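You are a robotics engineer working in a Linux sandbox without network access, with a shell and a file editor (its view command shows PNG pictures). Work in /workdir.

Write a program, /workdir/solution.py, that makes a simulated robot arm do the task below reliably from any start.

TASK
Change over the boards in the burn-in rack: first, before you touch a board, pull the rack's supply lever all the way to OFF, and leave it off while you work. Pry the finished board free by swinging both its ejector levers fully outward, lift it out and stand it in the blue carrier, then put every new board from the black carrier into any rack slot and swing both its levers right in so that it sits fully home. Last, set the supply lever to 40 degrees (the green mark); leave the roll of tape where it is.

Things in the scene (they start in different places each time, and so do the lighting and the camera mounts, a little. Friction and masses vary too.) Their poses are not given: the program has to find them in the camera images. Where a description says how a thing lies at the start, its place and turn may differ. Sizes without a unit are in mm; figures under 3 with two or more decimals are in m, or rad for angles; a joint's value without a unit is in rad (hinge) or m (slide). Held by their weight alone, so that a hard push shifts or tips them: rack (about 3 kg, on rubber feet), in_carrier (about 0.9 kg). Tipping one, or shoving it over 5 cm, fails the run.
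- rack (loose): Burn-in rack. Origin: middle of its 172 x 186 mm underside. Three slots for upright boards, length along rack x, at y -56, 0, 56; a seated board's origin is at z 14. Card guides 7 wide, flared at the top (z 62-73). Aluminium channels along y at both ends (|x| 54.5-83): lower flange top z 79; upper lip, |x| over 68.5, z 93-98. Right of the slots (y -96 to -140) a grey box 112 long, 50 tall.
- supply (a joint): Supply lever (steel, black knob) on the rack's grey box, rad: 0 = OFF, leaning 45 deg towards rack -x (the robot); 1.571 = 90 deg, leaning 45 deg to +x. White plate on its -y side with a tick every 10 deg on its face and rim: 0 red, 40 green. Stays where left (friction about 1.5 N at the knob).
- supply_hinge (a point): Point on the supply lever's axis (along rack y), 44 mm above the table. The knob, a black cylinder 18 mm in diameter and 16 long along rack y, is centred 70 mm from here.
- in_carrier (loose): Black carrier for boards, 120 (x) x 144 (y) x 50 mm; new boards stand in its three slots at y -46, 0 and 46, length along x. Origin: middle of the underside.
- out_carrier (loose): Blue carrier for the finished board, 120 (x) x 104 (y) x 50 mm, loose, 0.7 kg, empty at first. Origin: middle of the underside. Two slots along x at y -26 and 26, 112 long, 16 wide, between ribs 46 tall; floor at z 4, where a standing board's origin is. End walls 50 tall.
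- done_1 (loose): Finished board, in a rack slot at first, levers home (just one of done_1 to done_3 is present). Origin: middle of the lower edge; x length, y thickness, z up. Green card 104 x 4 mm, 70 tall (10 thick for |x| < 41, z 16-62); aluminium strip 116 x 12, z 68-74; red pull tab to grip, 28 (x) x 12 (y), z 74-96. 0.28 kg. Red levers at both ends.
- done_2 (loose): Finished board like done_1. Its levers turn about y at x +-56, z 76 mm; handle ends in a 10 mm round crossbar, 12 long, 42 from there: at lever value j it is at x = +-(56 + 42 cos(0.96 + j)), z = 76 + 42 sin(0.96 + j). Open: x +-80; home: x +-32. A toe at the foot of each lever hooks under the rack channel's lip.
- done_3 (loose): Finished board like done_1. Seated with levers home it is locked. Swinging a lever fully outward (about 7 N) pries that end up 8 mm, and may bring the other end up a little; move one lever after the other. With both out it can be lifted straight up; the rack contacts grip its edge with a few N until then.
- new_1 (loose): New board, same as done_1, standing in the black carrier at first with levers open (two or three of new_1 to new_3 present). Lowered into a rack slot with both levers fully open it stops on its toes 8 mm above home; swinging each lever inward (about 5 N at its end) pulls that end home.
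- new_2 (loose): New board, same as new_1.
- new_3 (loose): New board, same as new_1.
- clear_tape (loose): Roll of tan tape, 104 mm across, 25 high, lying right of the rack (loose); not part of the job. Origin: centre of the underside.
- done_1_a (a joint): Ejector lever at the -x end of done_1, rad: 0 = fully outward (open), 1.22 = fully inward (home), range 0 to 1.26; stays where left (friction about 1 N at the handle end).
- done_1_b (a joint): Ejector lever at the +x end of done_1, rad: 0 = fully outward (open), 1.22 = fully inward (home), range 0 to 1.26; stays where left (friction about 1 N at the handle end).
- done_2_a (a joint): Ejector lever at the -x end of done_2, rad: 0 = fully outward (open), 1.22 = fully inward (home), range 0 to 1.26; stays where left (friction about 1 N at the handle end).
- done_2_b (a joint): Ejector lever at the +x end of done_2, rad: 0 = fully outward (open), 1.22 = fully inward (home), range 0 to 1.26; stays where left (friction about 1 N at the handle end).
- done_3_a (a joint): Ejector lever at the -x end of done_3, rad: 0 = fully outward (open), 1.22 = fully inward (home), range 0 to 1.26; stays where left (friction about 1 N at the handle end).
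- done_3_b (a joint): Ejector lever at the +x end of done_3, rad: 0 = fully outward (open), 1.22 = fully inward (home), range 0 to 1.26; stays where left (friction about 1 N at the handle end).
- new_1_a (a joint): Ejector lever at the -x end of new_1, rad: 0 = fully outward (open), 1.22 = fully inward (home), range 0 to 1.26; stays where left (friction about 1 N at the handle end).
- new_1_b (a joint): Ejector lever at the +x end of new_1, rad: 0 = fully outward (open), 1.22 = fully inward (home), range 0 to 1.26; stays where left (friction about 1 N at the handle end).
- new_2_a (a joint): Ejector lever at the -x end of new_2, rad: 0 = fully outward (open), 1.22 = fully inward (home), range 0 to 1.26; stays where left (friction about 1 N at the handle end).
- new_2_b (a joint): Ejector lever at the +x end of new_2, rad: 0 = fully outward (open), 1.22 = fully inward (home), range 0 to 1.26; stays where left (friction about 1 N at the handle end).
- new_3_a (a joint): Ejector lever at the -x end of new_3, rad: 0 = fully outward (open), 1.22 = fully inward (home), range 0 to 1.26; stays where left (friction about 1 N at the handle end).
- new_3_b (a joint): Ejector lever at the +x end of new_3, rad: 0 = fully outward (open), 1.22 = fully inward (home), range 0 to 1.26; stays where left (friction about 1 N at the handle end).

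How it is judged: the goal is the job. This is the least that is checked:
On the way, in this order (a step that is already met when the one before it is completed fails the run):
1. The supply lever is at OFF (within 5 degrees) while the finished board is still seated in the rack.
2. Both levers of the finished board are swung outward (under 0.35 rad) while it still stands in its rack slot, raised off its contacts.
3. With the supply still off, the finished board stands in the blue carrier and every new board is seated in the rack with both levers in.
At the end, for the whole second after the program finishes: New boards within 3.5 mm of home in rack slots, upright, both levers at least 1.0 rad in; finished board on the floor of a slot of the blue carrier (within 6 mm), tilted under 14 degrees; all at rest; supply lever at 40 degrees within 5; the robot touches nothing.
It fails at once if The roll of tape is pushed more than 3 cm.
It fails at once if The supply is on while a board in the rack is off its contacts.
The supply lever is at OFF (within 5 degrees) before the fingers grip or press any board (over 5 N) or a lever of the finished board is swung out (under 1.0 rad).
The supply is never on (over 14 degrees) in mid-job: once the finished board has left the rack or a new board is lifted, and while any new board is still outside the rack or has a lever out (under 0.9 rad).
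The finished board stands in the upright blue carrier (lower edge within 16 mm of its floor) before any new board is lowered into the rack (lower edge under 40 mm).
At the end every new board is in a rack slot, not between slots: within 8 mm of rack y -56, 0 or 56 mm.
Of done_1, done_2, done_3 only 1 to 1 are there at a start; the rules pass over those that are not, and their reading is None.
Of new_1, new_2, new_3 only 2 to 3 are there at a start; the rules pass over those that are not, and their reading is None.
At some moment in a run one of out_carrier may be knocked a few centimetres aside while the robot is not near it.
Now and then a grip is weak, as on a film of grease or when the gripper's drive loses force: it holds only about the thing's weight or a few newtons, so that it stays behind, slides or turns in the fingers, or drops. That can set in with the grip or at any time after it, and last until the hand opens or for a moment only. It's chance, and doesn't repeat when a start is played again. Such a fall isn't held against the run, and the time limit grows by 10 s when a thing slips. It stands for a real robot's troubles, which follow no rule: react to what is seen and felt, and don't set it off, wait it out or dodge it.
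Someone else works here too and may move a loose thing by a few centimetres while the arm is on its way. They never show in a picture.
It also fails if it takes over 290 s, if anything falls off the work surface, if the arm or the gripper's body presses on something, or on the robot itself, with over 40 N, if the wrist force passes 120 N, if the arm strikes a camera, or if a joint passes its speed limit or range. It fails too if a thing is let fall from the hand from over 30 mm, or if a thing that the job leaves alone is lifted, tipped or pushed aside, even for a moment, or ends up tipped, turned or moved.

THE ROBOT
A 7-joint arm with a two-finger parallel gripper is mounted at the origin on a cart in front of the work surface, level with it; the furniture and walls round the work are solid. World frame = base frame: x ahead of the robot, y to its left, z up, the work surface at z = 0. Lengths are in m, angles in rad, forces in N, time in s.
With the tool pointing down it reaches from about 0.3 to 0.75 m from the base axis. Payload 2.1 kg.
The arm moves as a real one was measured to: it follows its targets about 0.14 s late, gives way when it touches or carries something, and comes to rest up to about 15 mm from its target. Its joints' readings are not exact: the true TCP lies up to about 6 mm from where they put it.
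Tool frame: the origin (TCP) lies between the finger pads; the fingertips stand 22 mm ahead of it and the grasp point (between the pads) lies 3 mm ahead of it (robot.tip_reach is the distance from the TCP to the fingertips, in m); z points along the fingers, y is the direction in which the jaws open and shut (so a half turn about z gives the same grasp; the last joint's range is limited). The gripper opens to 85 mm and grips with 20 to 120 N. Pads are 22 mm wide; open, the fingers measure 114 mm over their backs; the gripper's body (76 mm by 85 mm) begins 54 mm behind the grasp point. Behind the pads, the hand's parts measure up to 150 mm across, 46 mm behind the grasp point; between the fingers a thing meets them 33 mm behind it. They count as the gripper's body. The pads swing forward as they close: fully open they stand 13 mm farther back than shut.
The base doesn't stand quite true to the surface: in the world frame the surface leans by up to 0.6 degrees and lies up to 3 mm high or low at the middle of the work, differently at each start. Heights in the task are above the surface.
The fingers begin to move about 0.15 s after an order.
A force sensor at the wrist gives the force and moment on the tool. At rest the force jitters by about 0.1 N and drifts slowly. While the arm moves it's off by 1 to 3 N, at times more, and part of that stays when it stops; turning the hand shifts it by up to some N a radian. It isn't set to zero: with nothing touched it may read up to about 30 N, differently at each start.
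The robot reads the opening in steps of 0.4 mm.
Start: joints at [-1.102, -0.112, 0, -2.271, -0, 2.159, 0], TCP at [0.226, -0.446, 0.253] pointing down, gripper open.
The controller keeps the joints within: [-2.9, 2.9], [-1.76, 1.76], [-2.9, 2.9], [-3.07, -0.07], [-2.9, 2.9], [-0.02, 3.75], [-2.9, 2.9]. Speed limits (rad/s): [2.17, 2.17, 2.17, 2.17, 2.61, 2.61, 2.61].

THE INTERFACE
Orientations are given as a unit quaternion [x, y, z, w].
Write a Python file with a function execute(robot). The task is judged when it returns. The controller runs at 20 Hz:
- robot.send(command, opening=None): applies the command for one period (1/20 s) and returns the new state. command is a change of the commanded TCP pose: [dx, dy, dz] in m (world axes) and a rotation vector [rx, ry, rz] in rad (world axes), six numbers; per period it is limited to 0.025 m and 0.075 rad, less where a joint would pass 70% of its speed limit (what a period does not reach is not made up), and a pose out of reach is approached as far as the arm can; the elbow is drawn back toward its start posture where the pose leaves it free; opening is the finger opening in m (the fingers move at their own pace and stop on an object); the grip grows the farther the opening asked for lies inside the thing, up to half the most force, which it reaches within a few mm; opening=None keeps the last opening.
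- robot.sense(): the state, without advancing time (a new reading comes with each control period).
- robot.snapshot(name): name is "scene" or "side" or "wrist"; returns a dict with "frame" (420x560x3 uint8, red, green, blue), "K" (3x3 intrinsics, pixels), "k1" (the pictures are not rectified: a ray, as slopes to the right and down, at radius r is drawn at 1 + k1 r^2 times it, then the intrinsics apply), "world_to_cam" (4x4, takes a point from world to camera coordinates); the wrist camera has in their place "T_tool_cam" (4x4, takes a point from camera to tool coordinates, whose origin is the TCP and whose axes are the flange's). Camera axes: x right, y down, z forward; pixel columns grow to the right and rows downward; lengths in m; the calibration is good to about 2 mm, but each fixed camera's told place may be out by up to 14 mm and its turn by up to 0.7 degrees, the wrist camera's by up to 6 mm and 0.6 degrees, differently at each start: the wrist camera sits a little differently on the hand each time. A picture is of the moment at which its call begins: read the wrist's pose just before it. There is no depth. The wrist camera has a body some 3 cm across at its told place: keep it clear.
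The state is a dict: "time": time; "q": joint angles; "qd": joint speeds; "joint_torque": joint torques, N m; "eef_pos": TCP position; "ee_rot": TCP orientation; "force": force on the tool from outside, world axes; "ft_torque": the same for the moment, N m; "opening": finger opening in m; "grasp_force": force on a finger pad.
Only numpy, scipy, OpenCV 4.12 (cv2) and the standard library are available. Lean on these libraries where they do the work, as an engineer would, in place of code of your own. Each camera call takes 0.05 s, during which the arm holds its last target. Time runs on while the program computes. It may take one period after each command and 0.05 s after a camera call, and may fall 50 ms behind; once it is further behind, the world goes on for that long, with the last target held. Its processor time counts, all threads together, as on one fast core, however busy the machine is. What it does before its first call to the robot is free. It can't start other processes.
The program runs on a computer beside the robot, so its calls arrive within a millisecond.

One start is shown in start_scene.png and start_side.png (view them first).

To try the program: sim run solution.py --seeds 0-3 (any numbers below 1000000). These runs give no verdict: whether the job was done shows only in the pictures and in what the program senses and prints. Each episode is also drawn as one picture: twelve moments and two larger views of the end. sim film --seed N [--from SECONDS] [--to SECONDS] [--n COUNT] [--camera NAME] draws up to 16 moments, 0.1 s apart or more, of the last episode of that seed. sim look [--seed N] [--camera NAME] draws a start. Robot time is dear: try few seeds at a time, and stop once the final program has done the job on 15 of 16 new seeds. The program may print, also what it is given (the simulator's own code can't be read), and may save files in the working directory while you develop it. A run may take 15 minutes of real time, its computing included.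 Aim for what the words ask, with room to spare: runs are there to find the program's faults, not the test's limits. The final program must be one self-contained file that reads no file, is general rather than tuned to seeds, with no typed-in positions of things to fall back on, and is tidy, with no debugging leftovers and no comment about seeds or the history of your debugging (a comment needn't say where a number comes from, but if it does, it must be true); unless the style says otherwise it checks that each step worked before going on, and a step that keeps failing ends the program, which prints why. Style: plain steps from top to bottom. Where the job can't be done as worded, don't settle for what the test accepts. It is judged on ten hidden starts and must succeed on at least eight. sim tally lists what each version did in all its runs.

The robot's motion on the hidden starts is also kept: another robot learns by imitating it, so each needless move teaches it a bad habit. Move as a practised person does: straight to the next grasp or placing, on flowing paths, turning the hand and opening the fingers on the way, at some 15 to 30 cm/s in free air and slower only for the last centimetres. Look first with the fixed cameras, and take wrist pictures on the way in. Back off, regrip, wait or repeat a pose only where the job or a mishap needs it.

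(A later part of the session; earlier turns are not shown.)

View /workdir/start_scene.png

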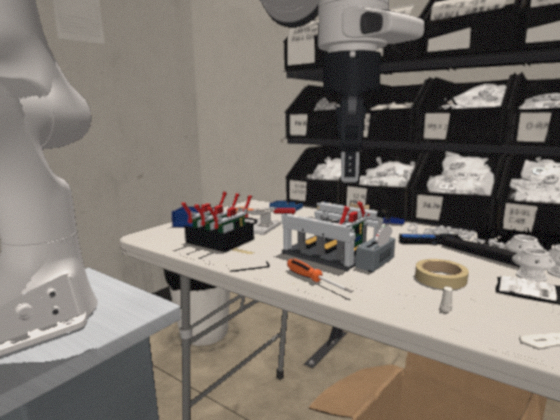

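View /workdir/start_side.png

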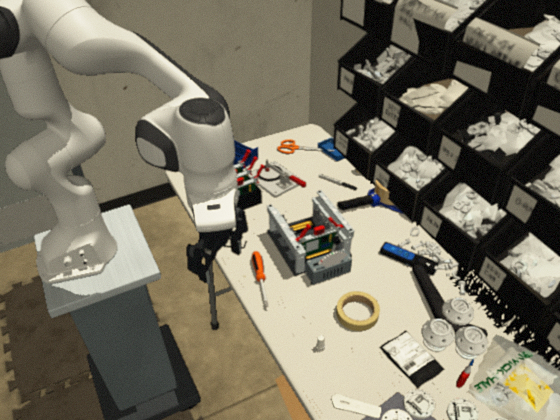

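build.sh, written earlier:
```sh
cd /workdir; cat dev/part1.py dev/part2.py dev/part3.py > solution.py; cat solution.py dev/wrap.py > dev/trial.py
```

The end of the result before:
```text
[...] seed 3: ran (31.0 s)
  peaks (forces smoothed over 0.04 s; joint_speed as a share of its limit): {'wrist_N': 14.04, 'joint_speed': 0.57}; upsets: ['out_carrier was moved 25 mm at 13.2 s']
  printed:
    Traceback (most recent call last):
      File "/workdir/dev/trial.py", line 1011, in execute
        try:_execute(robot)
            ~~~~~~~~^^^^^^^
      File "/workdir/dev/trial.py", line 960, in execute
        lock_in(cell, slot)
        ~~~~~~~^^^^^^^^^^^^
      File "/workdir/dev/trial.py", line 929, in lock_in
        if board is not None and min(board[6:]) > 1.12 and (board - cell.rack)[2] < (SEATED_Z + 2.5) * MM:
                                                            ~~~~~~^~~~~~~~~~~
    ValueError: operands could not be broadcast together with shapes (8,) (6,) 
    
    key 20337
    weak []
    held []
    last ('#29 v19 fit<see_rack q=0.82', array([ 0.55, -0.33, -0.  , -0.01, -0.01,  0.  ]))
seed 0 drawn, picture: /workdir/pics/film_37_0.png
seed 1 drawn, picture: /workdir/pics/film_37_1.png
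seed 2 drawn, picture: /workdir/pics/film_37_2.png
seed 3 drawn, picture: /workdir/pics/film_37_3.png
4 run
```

```bash
cd /workdir; sed -i 's/(board - cell.rack)\[2\]/board[2] - cell.rack[2]/' dev/part3.py; sh dev/build.sh; wc -l dev/part?.py; cut -c1-150 data/r20337.txt; grep -h -E 'see_supply|<<|calib|search_carr' data/r79550.txt data/r78015.txt| cut -c1-150; python3 dev/show.py 20337 p 0 30
```

View /workdir/pics/a.png

```text
  332 dev/part1.py
  172 dev/part2.py
  468 dev/part3.py
  972 total
  0.00 #0 v1 calibrate_wrist_camera<approach_rack q=0.88 [ 0.47 -0.2   3.62] [-0.1  -0.04  0.1 ] []
  0.00    v0 search best<search_rack s=0.91 [ 550. -225.    0.] [0. 0. 0.] []
  0.00    v0 search best<search_rack s=1.13 [ 550. -280.    0.] [0. 0. 0.] []
  0.00    v0 search best<search_rack s=1.40 [ 550. -335.    0.] [0. 0. 0.] []
  1.55    v2 search best<search_rack s=0.83 [ 545.  -327.5    0. ] [0. 0. 0.] []
  1.55    v2 search best<search_rack s=1.50 [ 545.  -272.5    0. ] [0. 0. 0.] []
  1.55    v2 search best<search_rack s=1.83 [ 545.  -327.5    0. ] [0. 0. 0.] []
  1.55 #1 v2 fit<see_rack q=0.96 [ 546.86 -324.88   -3.1 ] [-0.11 -0.17  0.6 ] []
  1.55 #2 v2 best<see_supply q=0.28 [73.77]
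  1.55 #3 v2 best<see_supply q=0.97 [78.62]
  1.55 #4 v2 best<see_supply q=0.97 [78.82]
  1.55 >> push_supply
  4.35 << push_supply  F [3.86 0.56 4.94] err [0. 0. 0.]
  4.35    v3 search best<search_carriers s=0.77 [478. 208.   0.] [ 0.  0. 60.] []
  4.35    v4 search best<search_carriers s=0.79 [470. 224.   0.] [ 0.  0. 60.] []
  4.35    v3 search search_carriers<switch_off s=0.88 [445. -85.   4.] [ 0.  0. 30.] []
  4.70 #5 v5 best<see_supply q=0.18 [6.91]
  4.70 #6 v5 best<see_supply q=0.35 [2.96]
  4.70 #7 v5 best<see_supply q=0.98 [-0.17]
  5.70 #8 v6 fit<see_rack q=0.84 [ 546.99 -325.22   -3.27] [-0.31 -0.36  0.55] []
  6.25 >> swing_lever
  7.65 << swing_lever True F [3.65 0.13 8.74] err [0. 0. 0.]
  8.20 >> swing_lever
  9.60 << swing_lever True F [-5.15  0.2  -0.39] err [0. 0. 0.]
 10.25 #9 v7 see_board<pry_free q=0.93 [ 549.45 -269.96   17.81] [-0.14 -0.28  0.69] [-0.01 -0.01]
 10.25 >> grip
 11.10 << grip True F [0.96 1.04 1.36] err [-1.07 -0.07 -0.01]
 11.10 >> lift
 11.35 #10 v8 fit<see_held_board q=0.91 [ -1.3    0.13 -72.78] [ 0.   0.2 -0. ] [-0.01  0.  ]
 11.80 #11 v9 fit<see_held_board q=0.92 [ -1.09   0.12 -72.92] [ 0.    0.14 -0.01] [-0.01  0.  ]
 11.80 << lift True F [ 0.48  0.21 -3.47] err [ 0.74  0.29 34.51]
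 13.55 #12 v10 fit<see_held_board q=0.92 [ -1.12   0.08 -72.91] [ 0.    0.17 -0.02] [-0.01  0.  ]
 13.55    v10 search see_blue_carrier<stand_in_blue_carrier s=0.96 [449. 215.   0.] [  0.   0. 150.] []
 13.55 #13 v10 best<see_blue_carrier q=0.98 [451.38 217.96  -5.97] [  0.14   0.47 -30.91] []
 13.55 #14 v10 best<see_blue_carrier q=0.39 [464.74 217.68   1.04] [  0.46  -0.08 238.92] []
 14.50 #15 v11 fit<see_held_board q=0.91 [ -1.15  -0.01 -72.82] [ 0.    0.15 -0.03] [-0.01  0.  ]
 14.50    v11 search see_blue_carrier<stand_in_blue_carrier s=0.93 [448.38 217.96   0.  ] [  0.   0. 150.] []
 14.50 #16 v11 best<see_blue_carrier q=0.81 [451.15 216.13  -4.58] [  0.1    0.45 -31.05] []
 14.50 #17 v11 best<see_blue_carrier q=0.17 [449.51 226.85  -0.69] [  0.46  -0.08 237.6 ] []
 14.80 >> lower
 15.80 << lower 0.7380490946729268 F [-0.01 -0.71  6.78] err [0. 0. 0.]
 15.80 >> let_go
 16.00 << let_go  F [ 0.28 -0.2   2.91] err [-0.83  1.02 -0.25]
 16.50 #18 v12 see_board<stand_in_blue_carrier q=0.62 [463.19 232.66  -0.15] [  0.37  -0.39 -30.89] [-0.01 -0.  ]
 17.85    v13 search find_board<see_new_boards s=1.00 [445.  -67.5   4. ] [0. 0. 0.] []
 17.85 #19 v13 see_board<find_board q=0.99 [447.21 -66.29  -1.73] [-0.31 -0.31 -0.23] [0.01 0.02]
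 17.85 #20 v13 see_board<see_new_boards q=0.76 [ 448.76 -112.62   -2.18] [-0.31 -0.28 -0.16] [0.01 0.01]
 17.85 #21 v13 see_board<see_new_boards q=0.88 [448.91 -19.5   -2.98] [-0.25 -0.3  -0.06] [ 0.01 -0.  ]
 18.45 #22 v14 see_board<take_new_board q=0.99 [ 449.2  -111.57   -1.98] [-0.2  -0.25 -0.2 ] [ 0.   -0.01]
 18.45 >> grip
 19.55 << grip True F [-0.66  0.66  4.37] err [-0.51 -0.17 -0.58]
 19.55 >> lift
 19.85 #23 v15 fit<see_held_board q=0.92 [ -0.87   0.1  -72.16] [0.  0.3 0. ] [0.01 0.  ]
 20.35 #24 v16 fit<see_held_board q=0.92 [ -0.78   0.09 -72.09] [0.   0.22 0.01] [0.02 0.  ]
 20.35 << lift True F [-0.35  0.12 -2.91] err [ 0.39 -0.34 30.6 ]
 21.70 #25 v17 fit<see_held_board q=0.92 [ -0.73   0.11 -72.22] [0.  0.2 0. ] [0.02 0.  ]
 21.70 #26 v17 fit<see_rack q=0.89 [ 547.03 -325.35   -2.99] [-0.32 -0.38  0.57] []
 21.95 >> lower
 23.05 << lower -0.8868251686430378 F [-1.16  0.36  5.6 ] err [0. 0. 0.]
 23.05 >> let_go
 23.25 << let_go  F [-0.52  0.14  3.16] err [-0.3  -0.05 -0.19]
 23.25 #27 v18 see_board<stand_in_rack q=0.94 [ 546.51 -269.21   17.96] [-0.09 -0.29  0.56] [0.02 0.  ]
 24.80 >> swing_lever
 26.35 << swing_lever True F [-10.08   0.37  -2.49] err [0. 0. 0.]
 28.00 >> swing_lever
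 29.20 << swing_lever True F [ 5.66 -0.08 -1.16] err [0. 0. 0.]
 29.65 #28 v19 see_board<lock_in q=0.91 [ 547.98 -269.22    9.61] [-0.16 -0.36  0.38] [1.24 1.22]
 29.65 #29 v19 fit<see_rack q=0.82 [ 547.87 -325.37   -2.95] [-0.41 -0.29  0.26] []
  0.00 #0 v1 calibrate_wrist_camera<approach_rack q=0.90 [ 3.24 -4.44  2.07] [-0.1  -0.02  0.18] []
  1.80 #2 v2 best<see_supply q=0.12 [51.32]
  1.80 #3 v2 best<see_supply q=0.76 [60.15]
  1.80 #4 v2 best<see_supply q=0.82 [60.25]
  4.15 << push_supply  F [3.61 0.61 3.19] err [0. 0. 0.]
  4.15    v3 search best<search_carriers s=0.75 [502. 216.   0.] [ 0.  0. 60.] []
  4.15    v4 search best<search_carriers s=0.50 [518. 240.   0.] [ 0.  0. 60.] []
  4.15    v3 search search_carriers<switch_off s=0.95 [450. -55.   4.] [0. 0. 0.] []
  4.50 #5 v5 best<see_supply q=0.29 [6.32]
  4.50 #6 v5 best<see_supply q=0.42 [2.75]
  4.50 #7 v5 best<see_supply q=1.00 [0.53]
  7.25 << swing_lever True F [3.96 0.62 6.62] err [0. 0. 0.]
  9.20 << swing_lever True F [-4.2   0.12 -0.36] err [0. 0. 0.]
 10.70 << grip True F [0.28 0.89 0.34] err [-0.82  0.05  0.27]
 11.40 << lift True F [ 0.84  0.44 -3.57] err [ 1.12  0.35 32.92]
 15.15 << lower 0.4097949881411156 F [-0.49 -0.5   5.03] err [0. 0. 0.]
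 15.35 << let_go  F [-0.18 -0.03  2.37] err [-0.89  1.54 -0.16]
 18.75 << grip True F [-0.78  0.17  4.09] err [-0.35 -0.08 -0.56]
 19.55 << lift True F [-0.13  0.15 -1.71] err [ 1.06 -0.16 28.27]
 22.20 << lower -0.9570428344804066 F [-0.98  0.22  5.33] err [0. 0. 0.]
 22.40 << let_go  F [-0.27 -0.1   2.33] err [-0.15 -0.08 -0.14]
 25.20 << swing_lever True F [-7.44 -0.36 -0.87] err [0. 0. 0.]
 28.05 << swing_lever True F [ 4.63  0.39 -0.17] err [0. 0. 0.]
  0.00 #0 v1 calibrate_wrist_camera<approach_rack q=0.89 [5.36 0.48 0.52] [ 0.16 -0.02 -0.2 ] []
  1.55 #2 v2 best<see_supply q=0.42 [62.78]
  1.55 #3 v2 best<see_supply q=1.00 [65.56]
  1.55 #4 v2 best<see_supply q=1.00 [65.45]
  4.10 << push_supply  F [3.71 0.03 2.98] err [0. 0. 0.]
  4.10    v3 search best<search_carriers s=0.68 [406. 240.   0.] [ 0.  0. 90.] []
  4.10    v4 search best<search_carriers s=0.82 [398. 240.   0.] [ 0.  0. 90.] []
  4.10    v3 search search_carriers<switch_off s=0.61 [460.  80.   4.] [ 0.  0. 24.] []
  4.45 #5 v5 best<see_supply q=0.23 [7.47]
  4.45 #6 v5 best<see_supply q=0.36 [3.02]
  4.45 #7 v5 best<see_supply q=0.68 [0.18]
  7.20 << swing_lever True F [ 3.3  -0.24  6.46] err [0. 0. 0.]
  9.15 << swing_lever True F [-3.99  0.52 -0.04] err [0. 0. 0.]
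 10.65 << grip True F [ 0.27 -0.67 -0.21] err [-0.88  0.    0.09]
 11.35 << lift True F [-0.37  0.38 -2.52] err [ 1.19 -0.31 33.86]
 16.05 << lower 0.7187512889536701 F [-0.89 -0.06  6.97] err [0. 0. 0.]
 16.25 << let_go  F [0.24 0.15 1.89] err [-0.86  0.75 -0.53]
 20.15 << grip True F [-0.96  0.68  3.51] err [-0.38  0.26 -0.28]
 20.95 << lift True F [-0.24 -0.14 -1.6 ] err [ 0.85 -0.53 28.96]
 23.65 << lower -1.3456715131291013 F [-0.64  0.46  4.16] err [0. 0. 0.]
 23.85 << let_go  F [-0.02 -0.1   2.47] err [-0.4  -0.02 -0.47]
 26.80 << swing_lever True F [-8.09  0.38 -0.93] err [0. 0. 0.]
 29.65 << swing_lever True F [ 3.35 -0.28 -0.41] err [0. 0. 0.]
Traceback (most recent call last):
  File "/workdir/dev/show.py", line 8, in <module>
    rack=[f[4] for f in L['fits'] if f[3].startswith('see_rack') and L['views'][f[0]][2]['time']<=t1][-1];Ti=np.linalg.inv(matrix(rack))
         ~~~~~~~~~~~~~~~~~~~~~~~~~~~~~~~~~~~~~~~~~~~~~~~~~~~~~~~~~~~~~~~~~~~~~~~~~~~~~~~~~~~~~~~~~~~~^^^^
IndexError: list index out of range
```

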